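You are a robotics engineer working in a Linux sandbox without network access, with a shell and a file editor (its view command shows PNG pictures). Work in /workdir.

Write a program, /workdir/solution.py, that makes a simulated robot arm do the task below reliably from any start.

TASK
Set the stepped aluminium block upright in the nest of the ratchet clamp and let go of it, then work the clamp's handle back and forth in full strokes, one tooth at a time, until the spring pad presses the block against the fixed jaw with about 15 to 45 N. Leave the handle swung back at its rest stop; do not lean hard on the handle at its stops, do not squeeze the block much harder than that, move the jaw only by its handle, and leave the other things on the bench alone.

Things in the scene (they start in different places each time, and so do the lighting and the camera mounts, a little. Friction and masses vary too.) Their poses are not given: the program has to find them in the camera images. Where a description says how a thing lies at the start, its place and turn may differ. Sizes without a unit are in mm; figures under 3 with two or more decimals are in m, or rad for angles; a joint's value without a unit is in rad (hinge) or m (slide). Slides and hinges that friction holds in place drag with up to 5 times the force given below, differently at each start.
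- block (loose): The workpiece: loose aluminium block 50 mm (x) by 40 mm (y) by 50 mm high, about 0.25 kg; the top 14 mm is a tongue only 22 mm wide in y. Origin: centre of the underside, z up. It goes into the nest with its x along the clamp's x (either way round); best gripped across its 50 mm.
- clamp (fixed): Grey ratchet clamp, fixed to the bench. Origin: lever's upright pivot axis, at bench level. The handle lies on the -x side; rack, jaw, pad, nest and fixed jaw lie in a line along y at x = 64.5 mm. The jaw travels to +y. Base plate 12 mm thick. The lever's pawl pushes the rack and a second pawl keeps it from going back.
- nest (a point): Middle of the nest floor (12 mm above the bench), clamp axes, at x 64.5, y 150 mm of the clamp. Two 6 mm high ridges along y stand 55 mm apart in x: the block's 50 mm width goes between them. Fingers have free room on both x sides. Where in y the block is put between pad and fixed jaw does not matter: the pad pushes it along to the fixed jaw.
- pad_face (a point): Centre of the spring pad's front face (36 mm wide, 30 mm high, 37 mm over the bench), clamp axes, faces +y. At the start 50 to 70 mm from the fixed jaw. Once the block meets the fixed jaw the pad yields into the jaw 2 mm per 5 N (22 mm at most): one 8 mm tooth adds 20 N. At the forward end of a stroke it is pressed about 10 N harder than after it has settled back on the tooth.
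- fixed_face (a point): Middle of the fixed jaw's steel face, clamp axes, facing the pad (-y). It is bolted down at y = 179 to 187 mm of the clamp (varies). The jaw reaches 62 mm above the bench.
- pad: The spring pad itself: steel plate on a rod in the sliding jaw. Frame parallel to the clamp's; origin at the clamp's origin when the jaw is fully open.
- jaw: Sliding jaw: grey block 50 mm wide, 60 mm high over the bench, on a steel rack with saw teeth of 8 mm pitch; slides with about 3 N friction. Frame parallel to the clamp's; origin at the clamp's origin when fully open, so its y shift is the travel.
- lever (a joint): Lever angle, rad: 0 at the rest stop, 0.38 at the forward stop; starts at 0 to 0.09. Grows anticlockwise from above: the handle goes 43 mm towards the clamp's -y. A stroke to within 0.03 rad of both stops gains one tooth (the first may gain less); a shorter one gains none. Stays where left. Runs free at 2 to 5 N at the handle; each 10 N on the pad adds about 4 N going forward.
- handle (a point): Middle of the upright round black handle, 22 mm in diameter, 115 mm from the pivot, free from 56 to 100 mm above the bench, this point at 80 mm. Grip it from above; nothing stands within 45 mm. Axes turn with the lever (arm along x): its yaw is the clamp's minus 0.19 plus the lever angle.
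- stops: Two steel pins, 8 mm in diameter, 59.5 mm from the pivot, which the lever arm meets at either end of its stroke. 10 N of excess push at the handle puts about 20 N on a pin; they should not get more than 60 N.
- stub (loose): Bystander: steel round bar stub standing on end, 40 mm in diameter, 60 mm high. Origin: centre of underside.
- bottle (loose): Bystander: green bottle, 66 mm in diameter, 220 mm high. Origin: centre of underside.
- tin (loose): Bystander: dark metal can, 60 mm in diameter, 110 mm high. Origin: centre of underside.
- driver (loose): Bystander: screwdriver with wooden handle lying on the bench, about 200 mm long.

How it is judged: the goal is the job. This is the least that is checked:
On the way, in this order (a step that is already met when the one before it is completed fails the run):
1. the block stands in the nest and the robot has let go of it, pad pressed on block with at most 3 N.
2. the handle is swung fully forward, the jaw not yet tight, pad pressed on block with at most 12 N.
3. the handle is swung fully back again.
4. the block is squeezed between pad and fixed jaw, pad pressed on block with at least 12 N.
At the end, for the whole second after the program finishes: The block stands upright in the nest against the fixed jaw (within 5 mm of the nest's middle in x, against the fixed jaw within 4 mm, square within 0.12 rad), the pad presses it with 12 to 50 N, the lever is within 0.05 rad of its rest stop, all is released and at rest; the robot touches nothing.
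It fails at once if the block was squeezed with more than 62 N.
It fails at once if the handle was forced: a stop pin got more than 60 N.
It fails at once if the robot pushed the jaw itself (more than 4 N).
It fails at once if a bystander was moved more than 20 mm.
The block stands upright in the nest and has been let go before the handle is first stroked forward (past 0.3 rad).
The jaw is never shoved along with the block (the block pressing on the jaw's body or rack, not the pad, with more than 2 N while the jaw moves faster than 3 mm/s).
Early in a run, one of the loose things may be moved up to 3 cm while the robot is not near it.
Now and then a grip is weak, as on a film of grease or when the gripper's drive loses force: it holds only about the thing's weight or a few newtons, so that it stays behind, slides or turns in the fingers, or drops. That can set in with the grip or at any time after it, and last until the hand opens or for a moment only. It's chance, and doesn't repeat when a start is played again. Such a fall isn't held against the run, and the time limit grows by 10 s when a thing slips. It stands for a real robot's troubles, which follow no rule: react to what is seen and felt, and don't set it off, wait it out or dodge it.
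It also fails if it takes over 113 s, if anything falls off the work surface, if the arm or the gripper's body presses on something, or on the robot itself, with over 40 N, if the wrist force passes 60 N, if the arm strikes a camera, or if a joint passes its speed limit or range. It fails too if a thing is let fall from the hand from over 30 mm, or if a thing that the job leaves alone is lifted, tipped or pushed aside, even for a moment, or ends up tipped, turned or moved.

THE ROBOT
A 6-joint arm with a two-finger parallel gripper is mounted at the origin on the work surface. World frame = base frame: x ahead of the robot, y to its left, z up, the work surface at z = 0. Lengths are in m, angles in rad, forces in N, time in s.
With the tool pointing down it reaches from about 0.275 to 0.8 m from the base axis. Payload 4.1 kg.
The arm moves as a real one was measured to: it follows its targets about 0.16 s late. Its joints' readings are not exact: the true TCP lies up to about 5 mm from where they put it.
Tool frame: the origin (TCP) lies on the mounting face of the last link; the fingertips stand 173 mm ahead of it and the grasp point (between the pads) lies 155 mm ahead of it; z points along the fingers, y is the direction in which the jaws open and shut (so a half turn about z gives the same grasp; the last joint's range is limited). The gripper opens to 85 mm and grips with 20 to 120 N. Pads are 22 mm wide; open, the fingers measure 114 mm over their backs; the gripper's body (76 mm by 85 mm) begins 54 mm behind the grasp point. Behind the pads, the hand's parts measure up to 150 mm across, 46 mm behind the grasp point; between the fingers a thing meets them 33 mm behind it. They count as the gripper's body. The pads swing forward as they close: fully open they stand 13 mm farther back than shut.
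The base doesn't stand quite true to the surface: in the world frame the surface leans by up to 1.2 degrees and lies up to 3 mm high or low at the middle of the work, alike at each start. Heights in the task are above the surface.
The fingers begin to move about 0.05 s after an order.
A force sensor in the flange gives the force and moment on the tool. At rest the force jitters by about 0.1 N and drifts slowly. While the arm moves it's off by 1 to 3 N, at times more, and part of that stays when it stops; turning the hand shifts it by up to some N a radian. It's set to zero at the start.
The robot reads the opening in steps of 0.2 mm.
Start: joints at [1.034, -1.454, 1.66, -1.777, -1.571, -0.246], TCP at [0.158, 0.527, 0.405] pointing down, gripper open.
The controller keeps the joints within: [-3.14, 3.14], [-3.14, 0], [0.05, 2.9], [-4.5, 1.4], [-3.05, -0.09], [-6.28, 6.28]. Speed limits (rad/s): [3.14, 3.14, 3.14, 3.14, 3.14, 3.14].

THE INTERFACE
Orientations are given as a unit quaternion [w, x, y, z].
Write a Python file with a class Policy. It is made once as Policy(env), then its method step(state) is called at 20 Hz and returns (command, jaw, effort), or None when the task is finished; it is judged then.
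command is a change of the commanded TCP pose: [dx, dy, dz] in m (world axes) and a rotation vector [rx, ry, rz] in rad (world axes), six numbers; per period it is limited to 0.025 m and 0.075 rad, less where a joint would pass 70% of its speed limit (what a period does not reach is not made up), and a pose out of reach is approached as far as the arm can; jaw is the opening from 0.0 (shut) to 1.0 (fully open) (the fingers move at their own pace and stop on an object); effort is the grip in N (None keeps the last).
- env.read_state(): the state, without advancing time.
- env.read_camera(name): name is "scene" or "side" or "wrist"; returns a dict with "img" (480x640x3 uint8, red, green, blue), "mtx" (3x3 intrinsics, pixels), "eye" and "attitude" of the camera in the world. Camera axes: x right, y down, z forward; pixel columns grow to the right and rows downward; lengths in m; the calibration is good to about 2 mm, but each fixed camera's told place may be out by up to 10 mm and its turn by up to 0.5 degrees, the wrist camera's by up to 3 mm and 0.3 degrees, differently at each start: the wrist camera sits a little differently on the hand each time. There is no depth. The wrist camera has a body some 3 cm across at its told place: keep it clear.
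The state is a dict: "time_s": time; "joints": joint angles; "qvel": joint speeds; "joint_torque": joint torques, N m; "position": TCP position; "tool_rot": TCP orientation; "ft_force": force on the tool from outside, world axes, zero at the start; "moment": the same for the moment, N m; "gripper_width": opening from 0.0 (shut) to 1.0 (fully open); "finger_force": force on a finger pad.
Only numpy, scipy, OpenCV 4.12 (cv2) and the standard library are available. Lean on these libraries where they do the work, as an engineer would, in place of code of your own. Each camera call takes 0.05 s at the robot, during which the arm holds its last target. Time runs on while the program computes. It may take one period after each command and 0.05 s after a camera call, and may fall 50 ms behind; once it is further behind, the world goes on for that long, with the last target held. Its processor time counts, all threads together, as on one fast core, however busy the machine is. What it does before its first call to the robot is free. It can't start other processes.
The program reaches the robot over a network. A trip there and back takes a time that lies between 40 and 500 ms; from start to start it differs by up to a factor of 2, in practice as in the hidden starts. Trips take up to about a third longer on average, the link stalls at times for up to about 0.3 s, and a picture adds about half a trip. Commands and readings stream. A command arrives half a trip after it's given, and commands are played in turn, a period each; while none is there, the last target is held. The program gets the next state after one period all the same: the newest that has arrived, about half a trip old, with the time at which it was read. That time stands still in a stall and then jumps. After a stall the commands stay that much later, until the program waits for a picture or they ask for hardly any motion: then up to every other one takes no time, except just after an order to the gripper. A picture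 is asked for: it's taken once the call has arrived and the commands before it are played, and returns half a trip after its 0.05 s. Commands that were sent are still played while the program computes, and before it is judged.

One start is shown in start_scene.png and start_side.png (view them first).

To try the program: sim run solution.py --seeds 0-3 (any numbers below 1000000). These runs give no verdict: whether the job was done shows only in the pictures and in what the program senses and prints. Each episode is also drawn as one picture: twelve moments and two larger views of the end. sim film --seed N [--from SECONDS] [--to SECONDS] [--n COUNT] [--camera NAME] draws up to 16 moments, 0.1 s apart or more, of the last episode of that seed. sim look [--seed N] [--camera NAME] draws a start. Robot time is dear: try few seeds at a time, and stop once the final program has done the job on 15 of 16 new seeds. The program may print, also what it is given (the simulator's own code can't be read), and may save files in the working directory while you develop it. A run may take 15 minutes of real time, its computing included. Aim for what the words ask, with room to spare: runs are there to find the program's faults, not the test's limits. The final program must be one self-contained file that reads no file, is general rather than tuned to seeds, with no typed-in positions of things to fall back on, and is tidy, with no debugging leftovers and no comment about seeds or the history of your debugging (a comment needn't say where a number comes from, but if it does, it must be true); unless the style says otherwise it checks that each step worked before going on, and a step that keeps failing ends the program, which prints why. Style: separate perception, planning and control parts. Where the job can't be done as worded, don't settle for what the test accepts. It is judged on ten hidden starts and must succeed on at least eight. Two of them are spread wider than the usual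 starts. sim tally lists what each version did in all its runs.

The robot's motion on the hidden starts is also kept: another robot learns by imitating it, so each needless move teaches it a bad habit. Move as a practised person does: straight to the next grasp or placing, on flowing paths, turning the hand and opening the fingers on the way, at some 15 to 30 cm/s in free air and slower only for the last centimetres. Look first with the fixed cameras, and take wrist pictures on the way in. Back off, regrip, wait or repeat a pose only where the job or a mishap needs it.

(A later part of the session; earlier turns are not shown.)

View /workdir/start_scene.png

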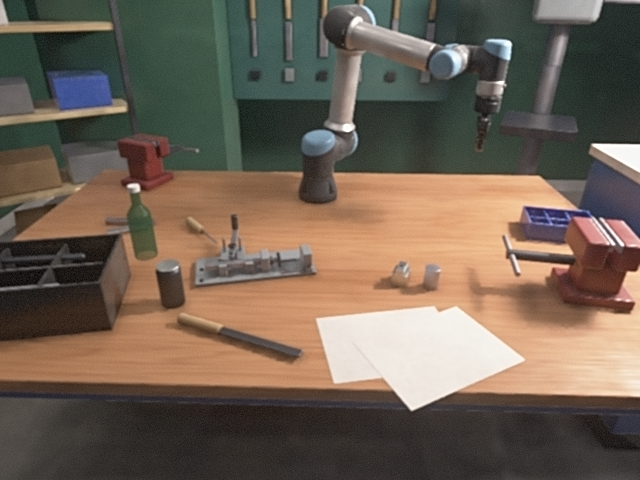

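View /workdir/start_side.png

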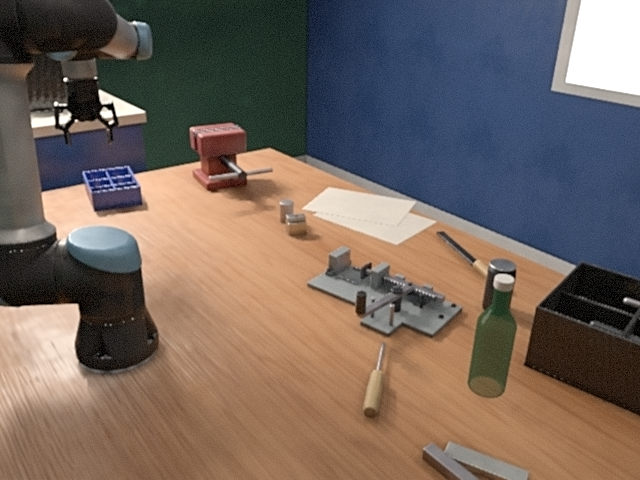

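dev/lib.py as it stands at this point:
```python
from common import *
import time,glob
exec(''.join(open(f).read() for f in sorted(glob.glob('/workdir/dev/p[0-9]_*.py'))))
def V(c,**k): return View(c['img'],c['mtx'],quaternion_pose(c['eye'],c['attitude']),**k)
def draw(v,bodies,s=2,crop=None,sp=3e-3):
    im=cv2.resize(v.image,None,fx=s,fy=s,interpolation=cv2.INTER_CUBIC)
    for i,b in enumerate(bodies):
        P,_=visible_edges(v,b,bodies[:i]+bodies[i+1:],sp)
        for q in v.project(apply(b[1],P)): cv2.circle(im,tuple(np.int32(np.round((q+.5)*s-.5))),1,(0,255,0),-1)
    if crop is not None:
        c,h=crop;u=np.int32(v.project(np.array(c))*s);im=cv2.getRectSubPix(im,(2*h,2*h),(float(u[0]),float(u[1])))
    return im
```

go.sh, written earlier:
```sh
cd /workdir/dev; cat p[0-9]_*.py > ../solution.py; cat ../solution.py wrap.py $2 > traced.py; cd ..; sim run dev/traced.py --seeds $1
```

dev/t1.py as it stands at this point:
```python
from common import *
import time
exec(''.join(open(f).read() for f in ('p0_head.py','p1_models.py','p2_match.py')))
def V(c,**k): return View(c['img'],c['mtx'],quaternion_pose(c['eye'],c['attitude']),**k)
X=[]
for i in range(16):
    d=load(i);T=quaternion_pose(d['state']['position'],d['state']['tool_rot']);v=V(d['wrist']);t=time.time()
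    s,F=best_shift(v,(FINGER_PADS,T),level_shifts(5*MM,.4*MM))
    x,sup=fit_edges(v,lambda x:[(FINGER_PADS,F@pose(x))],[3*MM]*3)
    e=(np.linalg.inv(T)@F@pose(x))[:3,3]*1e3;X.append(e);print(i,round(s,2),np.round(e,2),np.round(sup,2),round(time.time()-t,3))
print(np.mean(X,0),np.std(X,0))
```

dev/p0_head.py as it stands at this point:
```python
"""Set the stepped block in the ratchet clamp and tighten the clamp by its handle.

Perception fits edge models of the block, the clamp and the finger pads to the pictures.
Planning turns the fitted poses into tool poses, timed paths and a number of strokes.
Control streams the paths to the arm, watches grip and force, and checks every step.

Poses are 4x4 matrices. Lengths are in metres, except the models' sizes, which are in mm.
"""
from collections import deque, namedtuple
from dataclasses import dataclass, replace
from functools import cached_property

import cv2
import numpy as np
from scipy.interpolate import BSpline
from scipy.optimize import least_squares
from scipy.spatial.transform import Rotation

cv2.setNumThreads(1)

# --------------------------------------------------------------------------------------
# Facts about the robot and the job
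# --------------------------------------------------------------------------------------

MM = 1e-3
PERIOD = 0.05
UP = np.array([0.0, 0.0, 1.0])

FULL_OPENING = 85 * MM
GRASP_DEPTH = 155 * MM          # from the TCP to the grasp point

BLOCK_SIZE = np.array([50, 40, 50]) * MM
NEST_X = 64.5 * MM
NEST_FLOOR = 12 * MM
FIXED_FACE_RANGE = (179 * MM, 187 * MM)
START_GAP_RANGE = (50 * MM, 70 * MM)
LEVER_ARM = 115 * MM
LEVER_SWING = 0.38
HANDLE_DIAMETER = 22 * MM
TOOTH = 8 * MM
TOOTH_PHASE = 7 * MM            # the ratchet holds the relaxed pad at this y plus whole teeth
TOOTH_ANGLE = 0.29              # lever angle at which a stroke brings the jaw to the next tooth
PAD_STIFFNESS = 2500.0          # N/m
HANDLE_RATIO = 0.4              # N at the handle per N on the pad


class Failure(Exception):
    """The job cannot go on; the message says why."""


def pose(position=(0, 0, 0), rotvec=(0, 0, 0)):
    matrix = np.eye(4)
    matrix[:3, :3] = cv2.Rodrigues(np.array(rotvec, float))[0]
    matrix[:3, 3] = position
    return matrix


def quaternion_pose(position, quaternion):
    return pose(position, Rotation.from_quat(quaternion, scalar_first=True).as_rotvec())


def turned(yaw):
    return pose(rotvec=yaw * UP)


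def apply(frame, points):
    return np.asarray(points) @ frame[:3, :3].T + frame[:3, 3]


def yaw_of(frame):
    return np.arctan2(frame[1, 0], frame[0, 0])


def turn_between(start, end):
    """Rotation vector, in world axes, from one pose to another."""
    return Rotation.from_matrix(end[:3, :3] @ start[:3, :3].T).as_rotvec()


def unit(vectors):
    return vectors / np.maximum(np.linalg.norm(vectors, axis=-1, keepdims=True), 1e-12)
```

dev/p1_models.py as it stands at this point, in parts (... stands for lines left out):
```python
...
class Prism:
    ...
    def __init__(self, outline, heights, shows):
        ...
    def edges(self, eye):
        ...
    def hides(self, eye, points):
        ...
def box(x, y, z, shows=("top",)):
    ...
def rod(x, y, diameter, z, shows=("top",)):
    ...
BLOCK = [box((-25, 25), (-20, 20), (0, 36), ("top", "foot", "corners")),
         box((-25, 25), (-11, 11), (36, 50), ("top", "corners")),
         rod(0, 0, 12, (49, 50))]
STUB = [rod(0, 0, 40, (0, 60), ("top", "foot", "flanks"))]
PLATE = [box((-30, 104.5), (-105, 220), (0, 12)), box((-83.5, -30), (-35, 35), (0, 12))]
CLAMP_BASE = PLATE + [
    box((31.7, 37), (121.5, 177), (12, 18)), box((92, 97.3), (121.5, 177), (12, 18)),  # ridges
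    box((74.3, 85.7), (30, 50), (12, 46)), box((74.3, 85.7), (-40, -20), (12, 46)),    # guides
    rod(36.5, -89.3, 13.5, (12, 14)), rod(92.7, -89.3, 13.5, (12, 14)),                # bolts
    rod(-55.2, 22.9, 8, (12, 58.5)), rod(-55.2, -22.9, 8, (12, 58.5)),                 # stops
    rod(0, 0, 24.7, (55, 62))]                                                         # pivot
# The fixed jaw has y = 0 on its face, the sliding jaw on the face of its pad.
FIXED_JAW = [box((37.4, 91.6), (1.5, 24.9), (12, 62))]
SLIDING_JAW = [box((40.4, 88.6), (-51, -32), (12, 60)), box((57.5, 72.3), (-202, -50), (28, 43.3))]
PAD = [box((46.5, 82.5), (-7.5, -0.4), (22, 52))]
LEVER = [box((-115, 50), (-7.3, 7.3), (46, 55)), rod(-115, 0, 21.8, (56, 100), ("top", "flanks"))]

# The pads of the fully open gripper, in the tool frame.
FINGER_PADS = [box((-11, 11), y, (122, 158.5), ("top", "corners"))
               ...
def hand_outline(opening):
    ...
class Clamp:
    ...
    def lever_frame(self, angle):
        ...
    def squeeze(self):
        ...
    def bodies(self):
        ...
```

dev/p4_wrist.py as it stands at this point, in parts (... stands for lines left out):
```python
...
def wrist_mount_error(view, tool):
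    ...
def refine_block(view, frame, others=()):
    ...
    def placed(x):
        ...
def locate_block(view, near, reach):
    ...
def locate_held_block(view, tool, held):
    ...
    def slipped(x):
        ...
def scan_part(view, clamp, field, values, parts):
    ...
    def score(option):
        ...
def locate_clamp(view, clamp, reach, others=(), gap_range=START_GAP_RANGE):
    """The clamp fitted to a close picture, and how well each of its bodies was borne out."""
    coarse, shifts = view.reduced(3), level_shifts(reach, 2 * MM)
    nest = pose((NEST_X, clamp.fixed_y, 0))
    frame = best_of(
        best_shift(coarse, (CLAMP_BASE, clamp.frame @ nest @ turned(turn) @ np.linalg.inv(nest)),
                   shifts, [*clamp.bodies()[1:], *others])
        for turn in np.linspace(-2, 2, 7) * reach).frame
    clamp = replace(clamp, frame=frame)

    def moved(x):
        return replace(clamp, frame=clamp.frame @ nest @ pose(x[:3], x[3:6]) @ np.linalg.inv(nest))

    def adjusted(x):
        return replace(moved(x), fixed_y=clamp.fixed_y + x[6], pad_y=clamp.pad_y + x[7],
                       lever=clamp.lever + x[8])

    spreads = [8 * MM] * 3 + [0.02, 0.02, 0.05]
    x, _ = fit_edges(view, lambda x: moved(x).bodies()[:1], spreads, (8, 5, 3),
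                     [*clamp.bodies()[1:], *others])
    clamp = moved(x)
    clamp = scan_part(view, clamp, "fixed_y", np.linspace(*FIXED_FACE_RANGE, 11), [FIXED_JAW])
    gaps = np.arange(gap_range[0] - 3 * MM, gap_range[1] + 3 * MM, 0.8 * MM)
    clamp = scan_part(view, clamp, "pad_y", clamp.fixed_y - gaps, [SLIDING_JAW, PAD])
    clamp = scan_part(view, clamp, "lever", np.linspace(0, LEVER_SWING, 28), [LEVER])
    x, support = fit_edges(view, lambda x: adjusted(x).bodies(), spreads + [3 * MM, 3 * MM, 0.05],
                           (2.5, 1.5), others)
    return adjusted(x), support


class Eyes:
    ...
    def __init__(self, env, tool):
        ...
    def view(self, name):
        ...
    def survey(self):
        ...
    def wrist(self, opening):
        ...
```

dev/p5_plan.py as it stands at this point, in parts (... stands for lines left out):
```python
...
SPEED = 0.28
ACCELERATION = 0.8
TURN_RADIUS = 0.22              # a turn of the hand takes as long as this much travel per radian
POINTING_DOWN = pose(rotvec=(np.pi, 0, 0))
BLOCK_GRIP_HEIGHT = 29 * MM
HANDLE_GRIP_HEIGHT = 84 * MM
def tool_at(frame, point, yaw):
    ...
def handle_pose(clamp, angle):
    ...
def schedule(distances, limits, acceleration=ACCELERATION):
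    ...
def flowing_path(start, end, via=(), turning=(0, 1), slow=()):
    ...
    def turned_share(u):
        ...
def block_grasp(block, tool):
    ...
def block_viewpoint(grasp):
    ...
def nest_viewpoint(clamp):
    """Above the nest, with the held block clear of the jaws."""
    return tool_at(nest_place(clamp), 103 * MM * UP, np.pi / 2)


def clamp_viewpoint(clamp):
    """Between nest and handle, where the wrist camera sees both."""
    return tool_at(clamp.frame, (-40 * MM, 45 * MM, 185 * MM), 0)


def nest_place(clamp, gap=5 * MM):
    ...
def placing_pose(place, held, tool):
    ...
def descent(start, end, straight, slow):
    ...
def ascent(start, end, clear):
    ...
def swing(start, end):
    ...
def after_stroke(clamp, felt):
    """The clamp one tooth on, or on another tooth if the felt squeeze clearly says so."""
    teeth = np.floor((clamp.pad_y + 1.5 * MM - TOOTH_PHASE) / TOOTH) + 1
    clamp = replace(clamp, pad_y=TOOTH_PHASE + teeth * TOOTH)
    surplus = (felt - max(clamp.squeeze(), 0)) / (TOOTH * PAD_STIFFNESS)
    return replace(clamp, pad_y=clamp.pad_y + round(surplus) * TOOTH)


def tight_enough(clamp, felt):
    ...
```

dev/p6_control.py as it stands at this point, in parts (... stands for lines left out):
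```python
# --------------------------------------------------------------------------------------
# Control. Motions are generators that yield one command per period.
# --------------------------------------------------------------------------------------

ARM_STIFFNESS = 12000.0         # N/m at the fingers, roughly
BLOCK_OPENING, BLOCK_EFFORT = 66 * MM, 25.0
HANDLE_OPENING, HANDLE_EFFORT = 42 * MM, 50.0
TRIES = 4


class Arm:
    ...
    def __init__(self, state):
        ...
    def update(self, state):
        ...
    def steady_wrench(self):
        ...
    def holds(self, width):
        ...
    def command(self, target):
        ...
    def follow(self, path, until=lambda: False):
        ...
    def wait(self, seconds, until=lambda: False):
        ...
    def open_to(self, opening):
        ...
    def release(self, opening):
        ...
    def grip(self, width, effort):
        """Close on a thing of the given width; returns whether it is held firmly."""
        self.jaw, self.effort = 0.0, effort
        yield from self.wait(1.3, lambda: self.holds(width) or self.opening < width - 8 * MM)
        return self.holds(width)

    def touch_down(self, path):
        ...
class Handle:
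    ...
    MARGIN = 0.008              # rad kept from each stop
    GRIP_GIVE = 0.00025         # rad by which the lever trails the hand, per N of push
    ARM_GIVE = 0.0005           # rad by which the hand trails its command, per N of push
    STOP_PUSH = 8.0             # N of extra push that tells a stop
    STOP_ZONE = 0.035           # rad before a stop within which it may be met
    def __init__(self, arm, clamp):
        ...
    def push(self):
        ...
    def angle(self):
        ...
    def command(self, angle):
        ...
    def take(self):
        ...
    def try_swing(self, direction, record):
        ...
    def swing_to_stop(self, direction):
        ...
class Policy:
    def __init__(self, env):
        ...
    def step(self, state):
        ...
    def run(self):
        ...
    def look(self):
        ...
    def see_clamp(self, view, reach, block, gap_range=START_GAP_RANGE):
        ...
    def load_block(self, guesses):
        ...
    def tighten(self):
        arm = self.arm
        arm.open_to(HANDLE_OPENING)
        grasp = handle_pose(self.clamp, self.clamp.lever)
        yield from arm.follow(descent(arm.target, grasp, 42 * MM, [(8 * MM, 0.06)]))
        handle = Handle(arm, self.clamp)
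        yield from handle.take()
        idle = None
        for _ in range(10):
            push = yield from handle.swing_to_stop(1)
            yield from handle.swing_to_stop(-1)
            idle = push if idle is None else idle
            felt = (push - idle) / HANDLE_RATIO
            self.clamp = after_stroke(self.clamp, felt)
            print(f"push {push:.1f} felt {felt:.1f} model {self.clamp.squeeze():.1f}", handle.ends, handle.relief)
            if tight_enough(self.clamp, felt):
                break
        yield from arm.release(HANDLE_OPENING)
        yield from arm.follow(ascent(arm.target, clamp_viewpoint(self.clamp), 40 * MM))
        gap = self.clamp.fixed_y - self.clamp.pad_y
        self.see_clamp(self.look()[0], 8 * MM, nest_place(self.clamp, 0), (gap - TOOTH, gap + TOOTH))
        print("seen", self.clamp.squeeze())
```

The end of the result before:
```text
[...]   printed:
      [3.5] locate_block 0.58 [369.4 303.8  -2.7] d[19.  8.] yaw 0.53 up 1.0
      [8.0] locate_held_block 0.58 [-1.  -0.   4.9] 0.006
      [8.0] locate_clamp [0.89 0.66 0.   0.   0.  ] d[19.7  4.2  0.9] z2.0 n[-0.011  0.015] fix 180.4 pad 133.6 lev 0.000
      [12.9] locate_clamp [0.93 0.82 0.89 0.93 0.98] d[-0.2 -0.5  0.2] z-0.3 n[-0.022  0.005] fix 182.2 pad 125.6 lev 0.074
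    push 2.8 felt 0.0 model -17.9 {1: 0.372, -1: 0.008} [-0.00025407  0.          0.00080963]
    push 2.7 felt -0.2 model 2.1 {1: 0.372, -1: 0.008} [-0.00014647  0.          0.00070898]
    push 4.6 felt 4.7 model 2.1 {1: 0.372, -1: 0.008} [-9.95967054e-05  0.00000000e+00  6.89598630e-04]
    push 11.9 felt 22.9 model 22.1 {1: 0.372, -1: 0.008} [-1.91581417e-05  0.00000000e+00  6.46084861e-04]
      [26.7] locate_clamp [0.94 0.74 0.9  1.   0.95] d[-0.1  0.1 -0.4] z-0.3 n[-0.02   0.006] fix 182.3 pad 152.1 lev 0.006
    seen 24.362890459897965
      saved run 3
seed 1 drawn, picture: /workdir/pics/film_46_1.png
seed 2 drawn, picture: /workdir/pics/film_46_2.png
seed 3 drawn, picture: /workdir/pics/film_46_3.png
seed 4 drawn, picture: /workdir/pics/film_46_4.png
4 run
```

```bash
cd /workdir/dev; cat > ov.py <<'E'
from lib import *
import sys
d=load(0);MOUNT=np.linalg.inv(quaternion_pose(d['state']['position'],d['state']['tool_rot']))@V(d['wrist']).frame
ims=[]
for k in sys.argv[1:]:
    cl,log,_=pickle.load(open('../data/run%s.pkl'%k,'rb'))
    for n,v,r in cl:
        v=View(*v)
        if n=='locate_block': ims.append(draw(v,[(BLOCK,r[1])],3,(r[1][:3,3]+.03*UP,240)))
        if n=='locate_clamp':
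            c=Clamp(**r[0]); ims.append(draw(v,c.bodies()[:2] if r[1][2]==0 else c.bodies(),1.5 if r[1][2]==0 else 2,(apply(c.frame,(.05,.135 if r[1][2]==0 else .165,.04)),240)))
save('a',grid(ims,4))
E
python3 ov.py 0 2 1 3
```

View /workdir/pics/a.png

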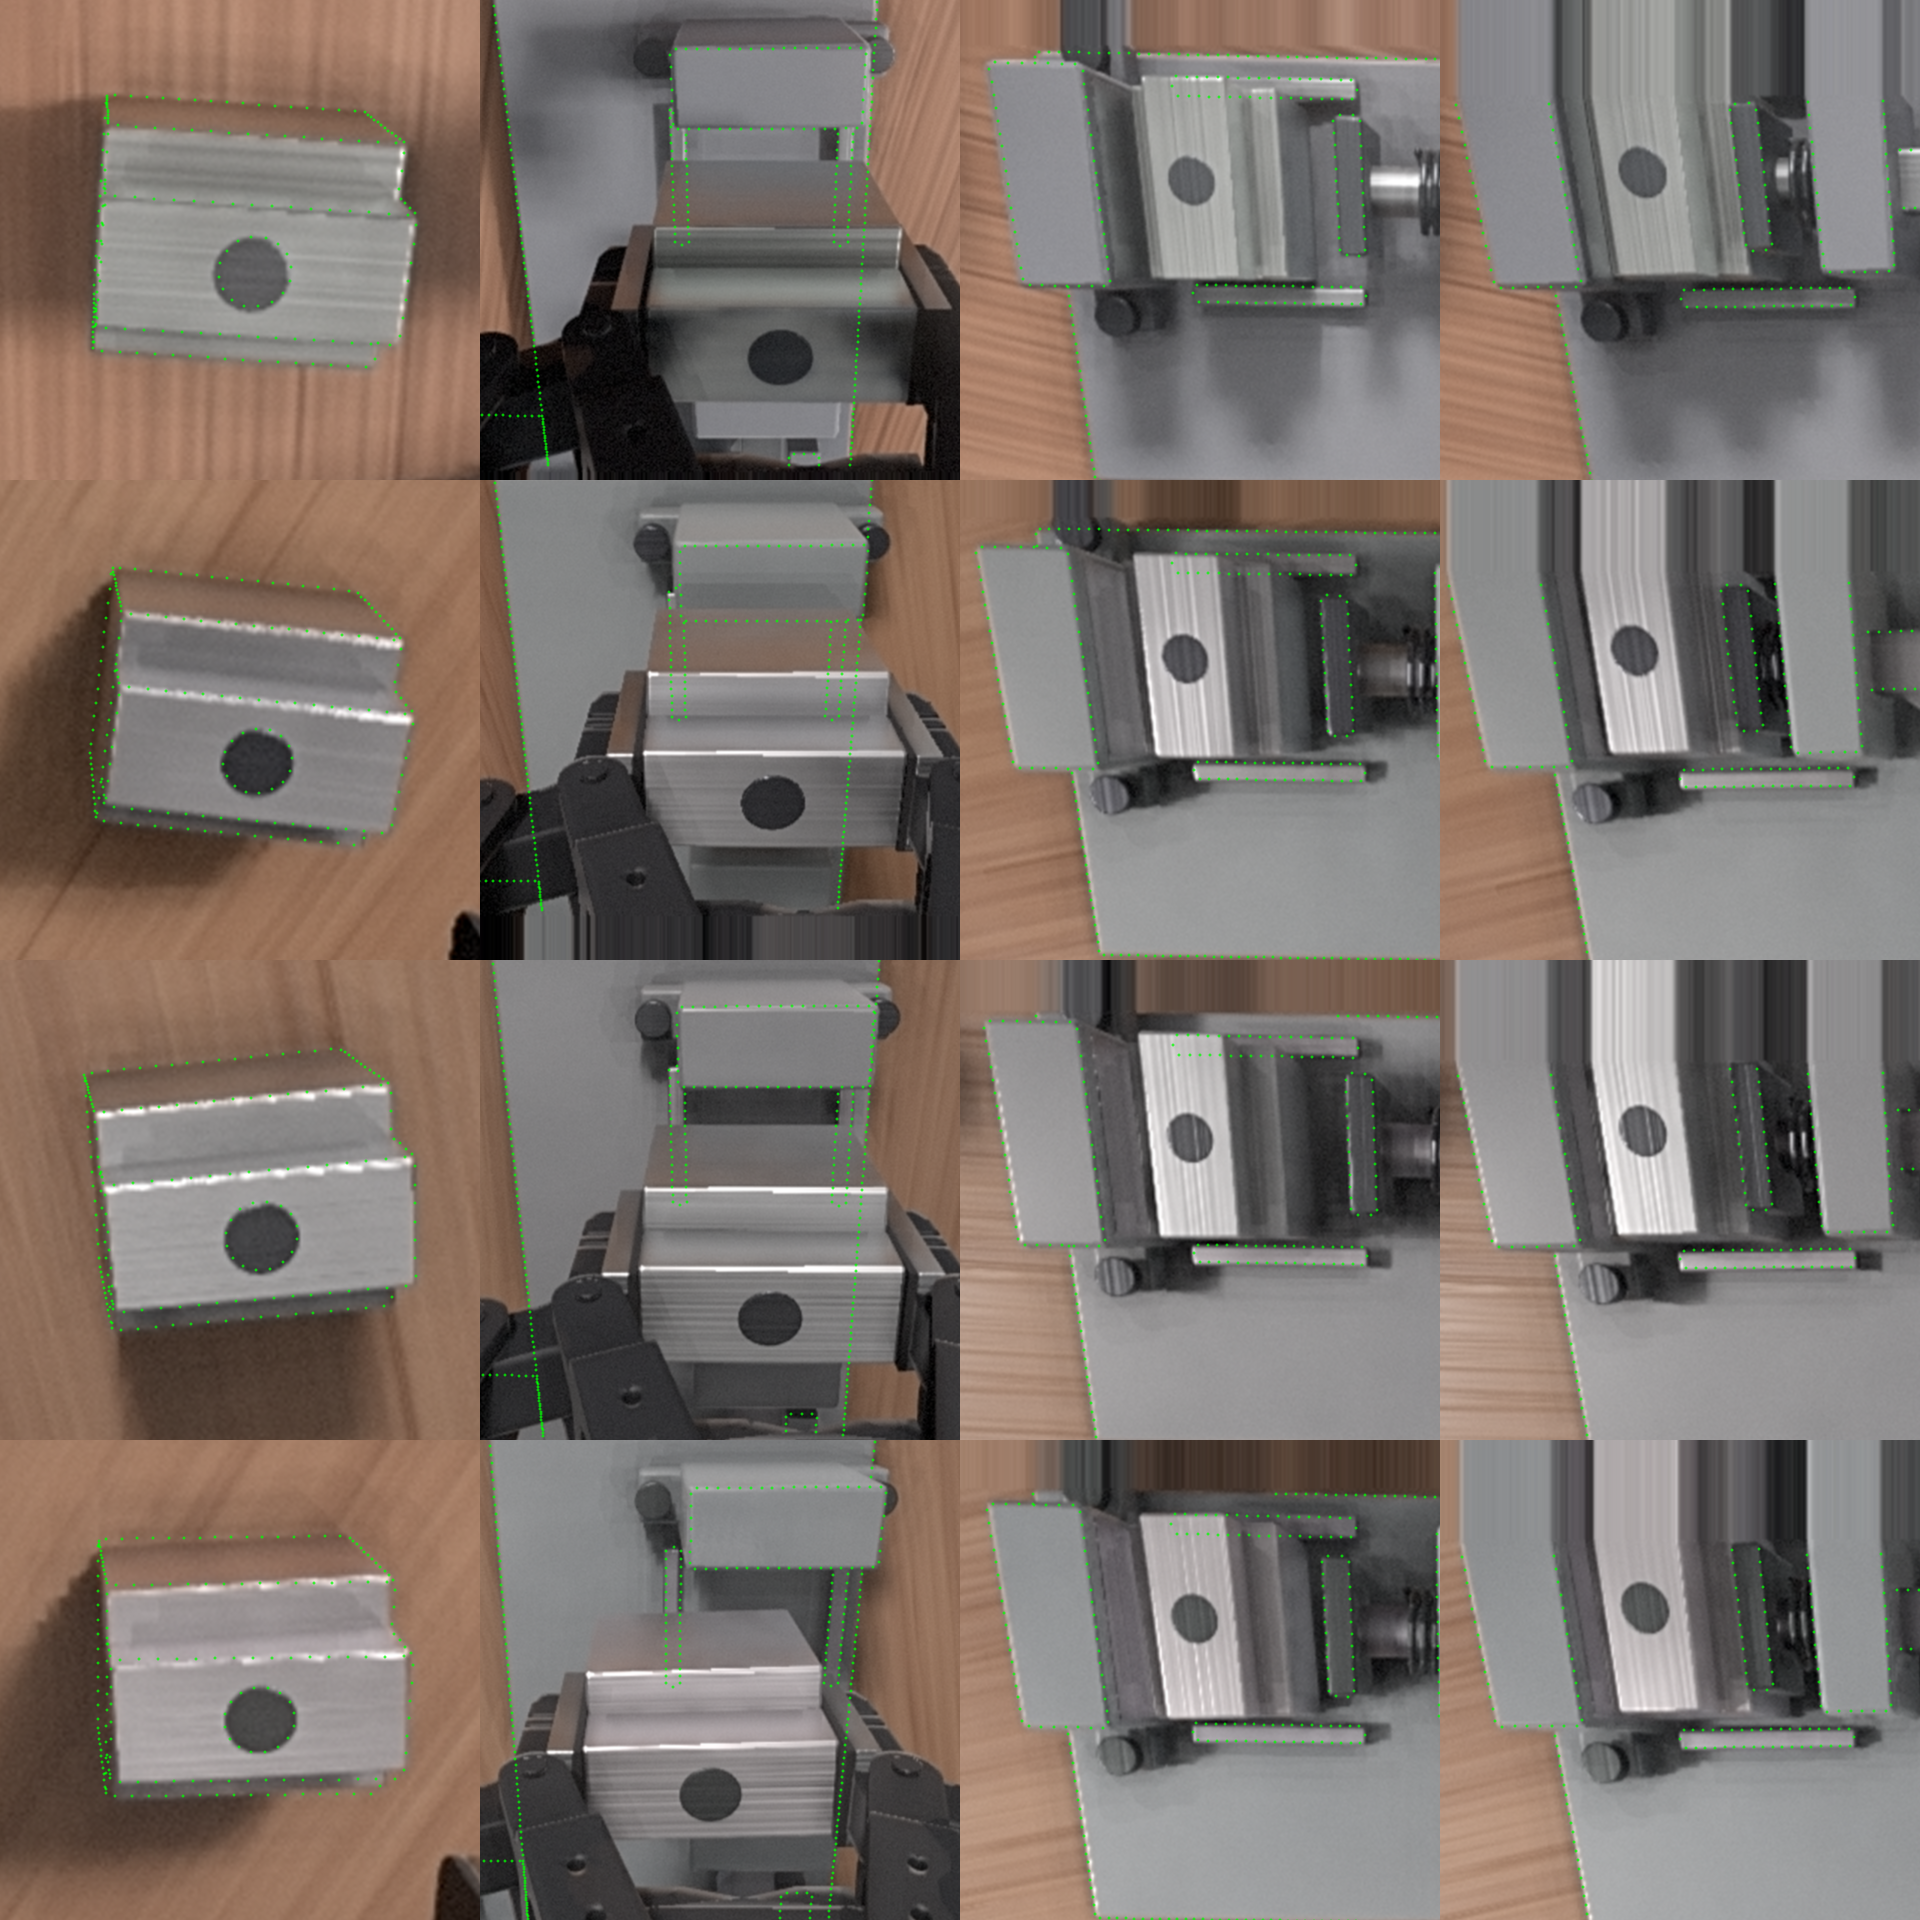

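```bash
cd /workdir/dev; cat > lg.py <<'E'
from lib import *
import sys
cl,log,c=pickle.load(open('../data/run%s.pkl'%sys.argv[1],'rb'));c=Clamp(**c)
for st,T,jaw in log[::int(sys.argv[4])]:
    if float(sys.argv[2])<=st['time_s']<=float(sys.argv[3]):
        A=quaternion_pose(st['position'],st['tool_rot']);g,h=[apply(np.linalg.inv(c.frame)@X,GRASP_DEPTH*UP)*1e3 for X in (A,T)]
        print('%.2f g %.1f %.1f %.1f cz %.1f a %.3f/%.3f f %.1f %.1f %.1f w%.1f/%.0f ff%.1f'%(st['time_s'],*g,h[2],np.arctan2(-g[1],-g[0])+.19,np.arctan2(-h[1],-h[0])+.19,*st['ft_force'],st['gripper_width']*85,jaw*85,st['finger_force']))
E
python3 lg.py 3 4.5 11.3 2
cat > t3.py <<'E'
from lib import *
p,l=pickle.load(open('../data/survey.pkl','rb'))
vs=[(V(p[i]),Clamp(pose((.5878,-.1847,.003),(0,0,-.24)))) for i in (1,3,4)]
for k in range(4):
    cl,log,_=pickle.load(open('../data/run%s.pkl'%k,'rb'))
    n,v,r=[x for x in cl if x[0]=='locate_clamp'][1]; vs.append((View(*v),Clamp(**r[0])))
for v,c in vs:
    c,s=locate_clamp(v,c,.008)
    for x0 in (27,102):
      out=[]
      for z in (22,25,28):
        B=[rod(x0,15,13,(18,z))];F=c.bodies()[1][1]
        F2=best_shift(v,(B,F),level_shifts(.004,.0004),c.bodies()).frame
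        x,su=fit_edges(v,lambda x:[(B,F2@pose((*x,0)))],[.005,.005],(2,1.5),c.bodies());out.append((np.round(apply(np.linalg.inv(F)@F2,(*x,0))[:2]*1e3,1),round(su[0],2)))
      print(x0,'%.1f'%(c.fixed_y*1e3),*['%s %s'%o for o in out])
E
python3 t3.py
```

```text
4.55 g -324.2 416.2 123.7 cz 43.4 a -0.719/-0.746 f 3.6 -1.9 0.1 w65.9/66 ff0.0
4.66 g -322.0 423.9 115.2 cz 37.5 a -0.731/-0.745 f 5.3 -1.8 0.6 w65.9/66 ff0.0
4.75 g -320.4 429.9 102.2 cz 34.1 a -0.740/-0.745 f 4.8 -2.5 1.8 w65.9/66 ff0.0
4.86 g -319.8 433.6 81.5 cz 34.1 a -0.745/-0.745 f 5.0 -0.9 1.8 w65.9/0 ff0.0
4.95 g -320.0 434.5 64.5 cz 34.1 a -0.746/-0.745 f 3.1 -1.5 -0.3 w65.9/0 ff0.0
5.05 g -320.4 434.7 50.7 cz 34.1 a -0.746/-0.745 f 4.2 -1.1 -0.9 w65.9/0 ff0.0
5.15 g -320.6 434.8 41.9 cz 34.1 a -0.745/-0.745 f 3.8 -0.6 -0.3 w65.9/0 ff0.0
5.25 g -320.7 434.8 36.8 cz 34.1 a -0.745/-0.745 f 4.3 -2.1 -0.3 w60.2/0 ff0.0
5.34 g -320.4 435.0 35.4 cz 35.1 a -0.746/-0.745 f 0.7 -3.5 17.8 w49.9/0 ff24.8
5.45 g -320.1 435.3 35.3 cz 43.0 a -0.747/-0.746 f -1.8 -4.3 24.3 w49.9/0 ff24.7
5.56 g -320.0 435.4 35.3 cz 58.9 a -0.747/-0.746 f -1.8 -4.4 25.9 w49.9/0 ff24.6
5.66 g -320.0 435.4 35.3 cz 81.4 a -0.747/-0.748 f -1.9 -4.2 26.0 w49.9/0 ff24.6
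5.74 g -320.0 435.4 35.3 cz 98.6 a -0.747/-0.751 f -1.7 -4.8 26.3 w49.9/0 ff24.5
5.85 g -320.4 435.1 35.7 cz 109.2 a -0.746/-0.754 f 3.8 -1.8 -2.5 w49.9/0 ff26.0
5.96 g -320.7 434.6 40.9 cz 116.9 a -0.745/-0.758 f 3.5 -2.1 -4.2 w49.9/0 ff26.1
6.05 g -320.1 434.3 52.2 cz 120.3 a -0.746/-0.763 f 4.6 -1.6 -4.6 w49.9/0 ff26.1
6.15 g -318.1 433.4 70.3 cz 120.4 a -0.748/-0.768 f 4.2 -1.8 -4.2 w49.9/0 ff26.1
6.24 g -315.2 431.8 87.0 cz 120.1 a -0.750/-0.780 f 3.4 -1.7 -1.9 w49.9/0 ff26.1
6.35 g -311.3 428.8 102.0 cz 119.8 a -0.753/-0.795 f 2.3 -2.5 -2.6 w49.9/0 ff26.1
6.45 g -306.5 425.2 111.6 cz 119.5 a -0.756/-0.812 f 3.5 -1.5 -3.3 w49.9/0 ff26.1
6.56 g -299.9 420.1 117.5 cz 119.1 a -0.761/-0.833 f 3.3 -0.7 -2.0 w49.9/0 ff26.1
6.66 g -292.1 414.0 119.4 cz 118.8 a -0.766/-0.857 f 1.5 -1.1 -2.2 w49.9/0 ff26.1
6.75 g -281.0 405.4 119.8 cz 118.4 a -0.775/-0.884 f 1.0 -0.3 -2.3 w49.9/0 ff26.1
6.85 g -265.1 393.3 119.7 cz 118.0 a -0.788/-0.916 f 1.4 -0.3 -3.3 w49.9/0 ff26.1
6.95 g -246.9 379.3 119.4 cz 117.7 a -0.804/-0.953 f 2.4 0.5 -1.1 w49.9/0 ff26.1
7.05 g -227.4 364.3 119.1 cz 117.3 a -0.823/-0.996 f 1.7 -0.4 -2.0 w49.9/0 ff26.1
7.16 g -205.4 347.4 118.8 cz 116.9 a -0.847/-1.047 f 1.0 -1.2 -3.3 w49.9/0 ff26.1
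7.26 g -184.6 331.3 118.5 cz 116.6 a -0.872/-1.108 f 0.7 -0.1 -2.2 w49.9/0 ff26.1
7.35 g -165.2 316.3 118.1 cz 116.2 a -0.899/-1.181 f 1.5 -0.7 -2.3 w49.9/0 ff26.1
7.45 g -143.8 299.7 117.8 cz 115.8 a -0.933/-1.269 f 0.3 -0.0 -2.9 w49.9/0 ff26.1
7.56 g -120.4 281.6 117.4 cz 115.4 a -0.977/-1.375 f 0.8 0.3 -1.7 w49.9/0 ff26.1
7.63 g -104.1 268.9 117.1 cz 115.1 a -1.012/-1.497 f 0.0 1.0 -2.3 w49.9/0 ff26.1
7.75 g -78.6 249.2 116.7 cz 114.8 a -1.075/-1.601 f 1.2 0.1 -2.8 w49.9/0 ff26.1
7.85 g -56.7 232.2 116.3 cz 114.7 a -1.141/-1.665 f 1.0 -0.0 -2.0 w49.9/0 ff26.1
7.96 g -32.8 213.7 115.9 cz 114.6 a -1.228/-1.693 f -0.2 2.1 -2.6 w49.9/0 ff26.1
8.62 g 47.7 150.5 114.3 cz 113.7 a -1.688/-1.706 f 0.9 -0.3 -2.6 w49.9/0 ff26.1
8.72 g 48.1 150.2 114.3 cz 109.8 a -1.691/-1.747 f 0.5 0.1 -2.9 w49.9/0 ff26.1
8.82 g 48.2 150.2 114.3 cz 103.3 a -1.691/-1.772 f 0.6 -0.3 -2.8 w49.9/0 ff26.1
8.93 g 48.5 150.4 114.2 cz 94.0 a -1.693/-1.772 f 0.1 -0.4 -2.4 w49.9/0 ff26.1
9.03 g 51.3 152.1 113.5 cz 82.4 a -1.706/-1.772 f -0.5 -0.0 -2.4 w49.9/0 ff26.1
9.12 g 57.6 155.2 110.4 cz 70.7 a -1.736/-1.772 f 0.6 -0.5 -1.0 w49.9/0 ff26.1
9.21 g 61.9 157.1 105.9 cz 59.2 a -1.756/-1.772 f 0.9 0.6 -0.7 w49.9/0 ff26.0
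9.32 g 64.3 158.0 97.3 cz 52.8 a -1.767/-1.772 f 0.9 0.3 -1.8 w49.9/0 ff26.0
9.42 g 64.9 158.1 86.8 cz 49.9 a -1.770/-1.772 f 0.5 0.6 -2.2 w49.9/0 ff26.0
9.53 g 65.0 157.9 74.5 cz 47.0 a -1.771/-1.772 f 1.3 -0.5 -1.9 w49.9/0 ff26.0
9.62 g 64.9 157.7 64.4 cz 46.1 a -1.771/-1.772 f 0.9 -0.7 -2.4 w49.9/0 ff26.1
9.72 g 64.8 157.6 56.3 cz 45.8 a -1.771/-1.772 f 0.6 -0.0 -2.4 w49.9/0 ff26.1
9.82 g 64.7 157.6 51.6 cz 45.5 a -1.771/-1.772 f 1.3 -0.8 -2.2 w49.9/0 ff26.1
9.92 g 64.7 157.5 48.3 cz 45.2 a -1.771/-1.772 f 0.5 -0.4 -2.1 w49.9/0 ff26.1
10.02 g 64.7 157.5 46.6 cz 44.9 a -1.771/-1.772 f 0.7 -0.3 -2.6 w49.9/0 ff26.1
10.12 g 64.7 157.5 45.8 cz 44.6 a -1.771/-1.772 f 0.7 0.1 -2.5 w49.9/0 ff26.1
10.21 g 64.7 157.5 45.5 cz 44.3 a -1.771/-1.772 f 0.9 0.2 -2.0 w49.9/0 ff26.1
10.32 g 64.8 157.5 45.3 cz 44.2 a -1.771/-1.772 f -0.3 0.2 1.4 w49.9/66 ff26.2
10.42 g 64.9 157.5 45.2 cz 44.2 a -1.772/-1.772 f -1.2 0.4 3.9 w49.9/66 ff26.2
10.53 g 65.1 157.5 45.2 cz 44.2 a -1.773/-1.772 f -1.5 0.1 6.7 w49.9/66 ff26.3
10.62 g 65.1 157.5 45.1 cz 44.2 a -1.773/-1.772 f -2.1 0.4 9.0 w49.9/66 ff26.4
10.72 g 64.9 157.5 44.4 cz 48.2 a -1.772/-1.772 f 0.2 -0.3 0.2 w62.7/66 ff0.0
10.82 g 64.9 157.5 44.2 cz 60.0 a -1.772/-1.773 f 0.3 -0.1 0.4 w65.9/66 ff0.0
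10.93 g 64.9 157.5 44.2 cz 79.3 a -1.772/-1.771 f 0.3 0.1 0.2 w65.9/66 ff0.0
11.02 g 64.8 157.5 44.4 cz 95.6 a -1.771/-1.766 f 0.5 0.2 0.1 w65.9/66 ff0.0
11.12 g 64.8 157.4 47.4 cz 104.8 a -1.771/-1.760 f 0.1 -0.1 -0.4 w65.9/66 ff0.0
11.22 g 64.7 157.2 55.3 cz 112.8 a -1.771/-1.752 f 0.1 0.0 -0.9 w65.9/66 ff0.0
27 186.4 [ 0.2 -1.3] 0.75 [ 0.2 -1.1] 0.75 [ 0.7 -1.7] 0.56
102 186.4 [ 1.4 -1. ] 1.0 [ 0.3 -0.8] 1.0 [-0.6 -0.7] 1.0
27 186.0 [-0.2  3.8] 0.81 [-0.2  2.6] 0.75 [-0.   1.1] 0.75
102 186.0 [1.1 3.2] 0.69 [-0.3  0.6] 0.75 [-0.5 -0.3] 0.81
27 185.9 [-1.9  3.2] 0.91 [-1.   2.1] 0.91 [-0.1  0.9] 0.91
102 185.9 [0.  1.7] 0.69 [-1.   0.6] 0.88 [-0.4 -0.3] 0.75
27 181.4 [-0.2  2.8] 0.81 [-0.   3.5] 0.88 [0.4 2.2] 0.88
102 181.4 [-0.6 -3.8] 0.5 [-0.5 -4.2] 0.57 [0.8 1.8] 1.0
27 182.8 [0.1 1.7] 0.88 [0.1 2.4] 0.94 [ 0.4 -0.9] 0.88
102 182.8 [ 0.6 -5. ] 0.67 [ 0.3 -4.1] 0.67 [ 0.  -4.2] 0.5
27 185.0 [-0.6  4. ] 0.88 [-0.3  2.7] 0.94 [-0.   0.9] 0.75
102 185.0 [0.2 1.5] 0.86 [0.1 0. ] 0.5 [-0.9 -0.9] 0.89
27 182.2 [-0.1  1.7] 0.88 [0.1 0.4] 0.88 [ 0.2 -0.9] 0.88
102 182.2 [2.4 2.9] 1.0 [1.9 1.6] 1.0 [ 0.7 -4.3] 0.67
```

```bash
cd /workdir/dev; cat > ed.py <<'E'
def sub(f,*pairs):
    s=open(f).read()
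    for a,b in pairs:
        assert a in s,(f,a); s=s.replace(a,b)
    open(f,'w').write(s)
E
python3 - <<'E'
from ed import sub
sub('p0_head.py',("TOOTH = 8 * MM\nTOOTH_PHASE = 7 * MM            # the ratchet holds the relaxed pad at this y plus whole teeth\n","TOOTH = 8 * MM                  # the ratchet holds the relaxed pad at multiples of this in y\nPAWL_RADIUS = 43 * MM\n"))
sub('p1_models.py',("FIXED_JAW = [box((37.4, 91.6), (1.5, 24.9), (12, 62))]","FIXED_JAW = [box((37.4, 91.6), (1.5, 24.9), (12, 62)),\n             rod(27.2, 15, 13, (12, 28)), rod(101.8, 15, 13, (12, 28))]"))
sub('p4_wrist.py',('''    clamp = scan_part(view, clamp, "fixed_y", np.linspace(*FIXED_FACE_RANGE, 11), [FIXED_JAW])
    gaps = np.arange(gap_range[0] - 3 * MM, gap_range[1] + 3 * MM, 0.8 * MM)
''','''    faces, gaps = (np.arange(low - 3 * MM, high + 3 * MM, 0.7 * MM)
                   for low, high in (FIXED_FACE_RANGE, gap_range))
    clamp = scan_part(view, clamp, "fixed_y", faces, [FIXED_JAW])
'''))
sub('p5_plan.py',('''    """The clamp one tooth on, or on another tooth if the felt squeeze clearly says so."""
    teeth = np.floor((clamp.pad_y + 1.5 * MM - TOOTH_PHASE) / TOOTH) + 1
    clamp = replace(clamp, pad_y=TOOTH_PHASE + teeth * TOOTH)''','''    """The clamp on the tooth that the pawl reaches, unless the felt squeeze tells another."""
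    teeth = (clamp.pad_y + (TOOTH_ANGLE - clamp.lever) * PAWL_RADIUS) // TOOTH
    clamp = replace(clamp, pad_y=teeth * TOOTH, lever=0.0)'''),
("103 * MM * UP","(0, -8 * MM, 103 * MM)"),("(-40 * MM, 45 * MM, 185 * MM)","(-35 * MM, 45 * MM, 185 * MM)"))
sub('p6_control.py',('''        self.jaw, self.effort = 0.0, effort
''','''        yield from self.wait(ARM_LAG)
        self.jaw, self.effort = 0.0, effort
'''),("ARM_STIFFNESS = 12","ARM_LAG = 0.16\nARM_STIFFNESS = 12"),
('''        gap = self.clamp.fixed_y''','''        yield from arm.wait(ARM_LAG)
        gap = self.clamp.fixed_y'''),(", handle.ends, handle.relief)",", *np.round(list(handle.ends.values()),3))"))
E
bash go.sh 5-14 | grep -v drawn
```

```text
seed 5: ran (26.87 s, 0.82 s of it while the program computed)
  peaks (forces smoothed over 0.04 s; joint_speed as a share of its limit): {'wrist_N': 14.4, 'joint_speed': 0.37}
  printed:
      [3.7] locate_block 0.73 [476.5  94.3  -2.2] d[6. 0.] yaw 3.02 up 1.0
      [7.0] locate_held_block 0.81 [-0.4  0.  -0.3] -0.005
      [7.0] locate_clamp [0.92 0.61 0.   0.   0.  ] d[-1.3  0.2  3.5] z1.5 n[-0.04   0.009] fix 181.6 pad 134.6 lev 0.000
      [11.6] locate_clamp [0.88 0.73 0.77 0.96 0.86] d[ 0.3 -1.4 -0.7] z1.5 n[-0.027  0.006] fix 182.2 pad 118.9 lev 0.041
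    push 2.8 felt 0.0 model -35.4 0.372 0.008
    push 2.6 felt -0.3 model -15.4 0.372 0.008
    push 4.8 felt 5.1 model 4.6 0.372 0.008
    push 11.9 felt 22.9 model 24.6 0.372 0.008
      [25.1] locate_clamp [0.84 0.85 0.84 0.79 0.81] d[-0.1 -0.  -0.5] z1.4 n[-0.025  0.007] fix 182.4 pad 152.1 lev 0.007
    seen 24.203295807090143
      saved run 6
seed 6: ran (26.37 s, 0.95 s of it while the program computed)
  peaks (forces smoothed over 0.04 s; joint_speed as a share of its limit): {'wrist_N': 21.55, 'joint_speed': 0.37}
  printed:
      [3.1] locate_block 0.70 [404.9 256.4  -3.9] d[-4. -3.] yaw 2.93 up 1.0
      [6.6] locate_held_block 0.60 [ 0.3  0.  -1. ] 0.010
      [6.6] locate_clamp [0.89 0.79 0.   0.   0.  ] d[-2.8 -6.5  4.5] z4.7 n[-0.035  0.018] fix 182.6 pad 136.0 lev 0.000
      [11.4] locate_clamp [0.87 0.74 0.93 0.96 0.93] d[-1.4  1.2 -1. ] z2.4 n[-0.021  0.002] fix 184.0 pad 129.9 lev 0.061
    push 5.4 felt 0.0 model -19.9 0.372 0.008
    push 5.4 felt 0.0 model 0.1 0.372 0.008
    push 12.7 felt 18.1 model 20.1 0.372 0.008
    push 19.0 felt 33.9 model 40.1 0.372 0.008
      [24.6] locate_clamp [0.87 0.75 0.84 0.96 0.78] d[-0.1 -0.1 -0.6] z2.2 n[-0.018  0.004] fix 184.4 pad 159.8 lev 0.006
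    seen 38.50549467224962
      saved run 5
seed 7: ran (30.12 s, 0.89 s of it while the program computed)
  peaks (forces smoothed over 0.04 s; joint_speed as a share of its limit): {'wrist_N': 16.84, 'joint_speed': 0.36}
  printed:
      [3.4] locate_block 0.64 [488.1 228.3  -3.2] d[10. -3.] yaw 2.55 up 1.0
      [7.3] locate_held_block 0.68 [ 0.4  0.  -2.2] -0.000
      [7.3] locate_clamp [0.87 0.68 0.   0.   0.  ] d[ 9.7 -6.9  3.5] z3.4 n[-0.034  0.018] fix 184.3 pad 137.4 lev 0.000
      [11.9] locate_clamp [0.94 0.75 0.94 0.89 0.97] d[-1.  -1.6 -1. ] z1.9 n[-0.019  0.007] fix 186.0 pad 121.8 lev 0.002
    push 4.3 felt 0.0 model -45.1 0.372 0.008
    push 4.1 felt -0.4 model -25.1 0.372 0.008
    push 4.8 felt 1.3 model -5.1 0.372 0.008
    push 9.8 felt 13.9 model 14.9 0.372 0.008
    push 16.7 felt 31.1 model 34.9 0.372 0.008
      [28.3] locate_clamp [0.93 0.88 0.86 0.96 0.99] d[-0.2 -0.  -0.6] z1.8 n[-0.015  0.007] fix 186.5 pad 160.0 lev 0.009
    seen 33.82834204366997
      saved run 7
seed 8: ran (24.34 s, 0.99 s of it while the program computed)
  peaks (forces smoothed over 0.04 s; joint_speed as a share of its limit): {'wrist_N': 11.18, 'joint_speed': 0.36}
  printed:
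      [3.4] locate_block 0.71 [457.6 248.6  -4.2] d[ 7. 19.] yaw 2.79 up 1.0
      [7.1] locate_held_block 0.71 [ 1.2  0.  -2.8] -0.001
      [7.1] locate_clamp [0.93 0.62 0.   0.   0.  ] d[-5.6  9.1  1.5] z0.7 n[-0.037  0.004] fix 179.7 pad 132.5 lev 0.000
      [11.5] locate_clamp [0.87 0.73 0.88 0.68 0.94] d[ 0.2 -2.5 -1.1] z1.4 n[-0.015  0.01 ] fix 182.8 pad 128.7 lev 0.040
    push 1.8 felt 0.0 model -17.1 0.372 0.008
    push 3.5 felt 4.2 model 2.9 0.372 0.008
    push 10.7 felt 22.4 model 22.9 0.372 0.008
      [22.5] locate_clamp [0.91 0.72 0.82 0.96 0.99] d[0.2 0.5 0.4] z1.2 n[-0.023  0.008] fix 182.4 pad 152.0 lev 0.007
    seen 24.06210560958355
      saved run 4
seed 9: ran (28.31 s, 0.88 s of it while the program computed)
  peaks (forces smoothed over 0.04 s; joint_speed as a share of its limit): {'wrist_N': 17.77, 'joint_speed': 0.36}
  printed:
      [3.3] locate_block 0.68 [417.3 189.2  -2.4] d[36. 12.] yaw 0.08 up 1.0
      [6.7] locate_held_block 0.79 [-0.2 -0.   0.3] -0.003
      [6.7] locate_clamp [0.93 0.65 0.   0.   0.  ] d[11.4 -1.6  2.7] z0.8 n[-0.044 -0.001] fix 185.4 pad 138.8 lev 0.000
      [11.0] locate_clamp [0.92 0.73 0.84 0.79 0.88] d[ 0.3 -1.6 -0. ] z2.0 n[-0.03   0.004] fix 186.5 pad 126.8 lev 0.083
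    push 2.8 felt 0.0 model -46.2 0.372 0.008
    push 3.4 felt 1.5 model -26.2 0.372 0.008
    push 3.4 felt 1.5 model -6.2 0.372 0.008
    push 8.6 felt 14.5 model 13.8 0.372 0.008
    push 15.3 felt 31.3 model 33.8 0.372 0.008
      [26.5] locate_clamp [0.9  0.67 0.85 0.96 0.93] d[ 0.3  0.3 -0.4] z1.8 n[-0.028  0.004] fix 186.9 pad 159.9 lev 0.010
    seen 32.61981990031623
      saved run 9
seed 10: ran (27.07 s, 0.88 s of it while the program computed)
  peaks (forces smoothed over 0.04 s; joint_speed as a share of its limit): {'wrist_N': 18.02, 'joint_speed': 0.36}
  printed:
      [3.5] locate_block 0.78 [433.1 168.1  -3.5] d[  1. -12.] yaw -0.00 up 1.0
      [7.1] locate_held_block 0.73 [ 0.1 -0.  -0.9] -0.003
      [7.1] locate_clamp [0.82 0.73 0.   0.   0.  ] d[  0.2 -11.1   2.6] z1.8 n[-0.032  0.014] fix 178.5 pad 131.8 lev 0.000
      [11.6] locate_clamp [0.89 0.75 0.95 0.93 0.96] d[ 0.4 -1.6 -0.1] z0.9 n[-0.023  0.004] fix 180.3 pad 124.4 lev 0.064
    push 3.6 felt 0.0 model -30.8 0.372 0.008
    push 3.9 felt 0.7 model -10.8 0.372 0.008
    push 6.9 felt 8.1 model 9.2 0.372 0.008
    push 13.7 felt 25.2 model 29.2 0.372 0.008
      [25.2] locate_clamp [0.89 0.71 0.89 0.96 0.98] d[-0.1  0.1  0.3] z1.0 n[-0.026  0.005] fix 180.1 pad 151.9 lev 0.005
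    seen 29.457126359553055
      saved run 8
seed 11: ran (29.28 s, 0.97 s of it while the program computed)
  peaks (forces smoothed over 0.04 s; joint_speed as a share of its limit): {'wrist_N': 13.28, 'joint_speed': 0.37}
  printed:
      [3.3] locate_block 0.69 [426.2 251.2  -1.8] d[ 4. -2.] yaw 2.68 up 1.0
      [7.3] locate_held_block 0.60 [ 0.  -0.   0.7] 0.024
      [7.3] locate_clamp [0.83 0.43 0.   0.   0.  ] d[ 1.2 -3.3  3.7] z1.1 n[-0.028  0.002] fix 183.8 pad 136.7 lev 0.000
      [11.7] locate_clamp [0.83 0.78 0.75 0.82 0.49] d[-2.2 -2.  -0.9] z3.6 n[-0.014  0.015] fix 186.7 pad 119.9 lev 0.013
    push 3.1 felt 0.0 model -46.7 0.372 0.008
    push 3.2 felt 0.2 model -26.7 0.372 0.008
    push 3.8 felt 1.6 model -6.7 0.372 0.008
    push 8.7 felt 13.8 model 13.3 0.372 0.008
    push 16.2 felt 32.7 model 33.3 0.372 0.008
      [27.5] locate_clamp [0.88 0.79 0.86 0.89 0.99] d[1.  0.5 0. ] z2.6 n[-0.019  0.012] fix 186.8 pad 159.9 lev 0.009
    seen 32.723982123103525
      saved run 11
seed 12: ran (27.27 s, 0.92 s of it while the program computed)
  peaks (forces smoothed over 0.04 s; joint_speed as a share of its limit): {'wrist_N': 16.21, 'joint_speed': 0.37}
  printed:
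      [3.0] locate_block 0.69 [363.4 370.6  -4.8] d[ 3. 23.] yaw 2.90 up 1.0
      [7.9] locate_held_block 0.70 [ 0.9 -0.  -2.1] 0.017
      [7.9] locate_clamp [0.9  0.68 0.   0.   0.  ] d[-2.3 -6.7  3.5] z1.3 n[-0.03   0.003] fix 178.3 pad 131.1 lev 0.000
      [12.2] locate_clamp [0.89 0.67 0.71 0.82 0.89] d[ 0.4 -1.   0.7] z2.8 n[-0.022  0.004] fix 180.8 pad 122.3 lev 0.065
    push 4.7 felt 0.0 model -32.0 0.372 0.008
    push 5.5 felt 2.0 model -12.0 0.372 0.008
    push 7.8 felt 7.8 model 8.0 0.372 0.008
    push 15.4 felt 26.8 model 28.0 0.372 0.008
      [25.5] locate_clamp [0.89 0.82 0.76 0.93 0.89] d[-0.  -0.1 -0.3] z2.6 n[-0.021  0.003] fix 181.1 pad 152.1 lev 0.008
    seen 27.44472953989649
      saved run 10
seed 13: ran (29.14 s, 0.84 s of it while the program computed)
  peaks (forces smoothed over 0.04 s; joint_speed as a share of its limit): {'wrist_N': 16.87, 'joint_speed': 0.37}
  printed:
      [2.9] locate_block 0.75 [428.7 328.1  -2.9] d[ -2. -16.] yaw 3.02 up 1.0
      [7.0] locate_held_block 0.80 [-0.3  0.  -0.6] 0.002
      [7.0] locate_clamp [0.93 0.6  0.   0.   0.  ] d[8.5 1.4 3.7] z1.0 n[-0.038  0.003] fix 185.6 pad 138.8 lev 0.000
      [11.4] locate_clamp [0.9  0.56 0.84 0.82 0.96] d[ 0.2 -2.   0.3] z2.8 n[-0.03   0.009] fix 185.7 pad 119.2 lev 0.058
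    push 3.0 felt 0.0 model -44.4 0.372 0.008
    push 3.2 felt 0.6 model -24.4 0.372 0.008
    push 3.3 felt 0.9 model -4.4 0.372 0.008
    push 8.8 felt 14.7 model 15.6 0.372 0.008
    push 15.2 felt 30.6 model 35.6 0.372 0.008
      [27.4] locate_clamp [0.92 0.51 0.75 0.61 0.98] d[ 0.  -0.  -0.2] z2.9 n[-0.028  0.01 ] fix 185.7 pad 159.9 lev 0.010
    seen 35.42428136148211
      saved run 12
seed 14: ran (27.72 s, 0.86 s of it while the program computed)
  peaks (forces smoothed over 0.04 s; joint_speed as a share of its limit): {'wrist_N': 19.25, 'joint_speed': 0.37}
  printed:
      [3.5] locate_block 0.73 [583.4 317.2  -3.2] d[9. 2.] yaw 0.55 up 1.0
      [6.6] locate_held_block 0.83 [ 0.4  0.  -3.1] -0.013
      [6.6] locate_clamp [0.94 0.72 0.   0.   0.  ] d[ 7.9 -3.9  3.4] z6.2 n[-0.021  0.021] fix 182.1 pad 135.3 lev 0.000
      [10.9] locate_clamp [0.88 0.48 0.85 0.89 0.89] d[ 0.3 -0.4 -0. ] z2.3 n[-0.024 -0.001] fix 184.0 pad 126.1 lev 0.072
    push 1.9 felt 0.0 model -40.0 0.372 0.008
    push 2.5 felt 1.4 model -20.0 0.372 0.008
    push 2.5 felt 1.4 model 0.0 0.372 0.008
    push 9.4 felt 18.6 model 20.0 0.372 0.008
    push 17.1 felt 37.9 model 40.0 0.372 0.008
      [26.0] locate_clamp [0.9  0.54 0.84 0.71 0.94] d[-0.1 -0.1 -0.2] z2.3 n[-0.025 -0.   ] fix 184.1 pad 159.9 lev 0.007
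    seen 39.49023752006231
      saved run 13
10 run
```

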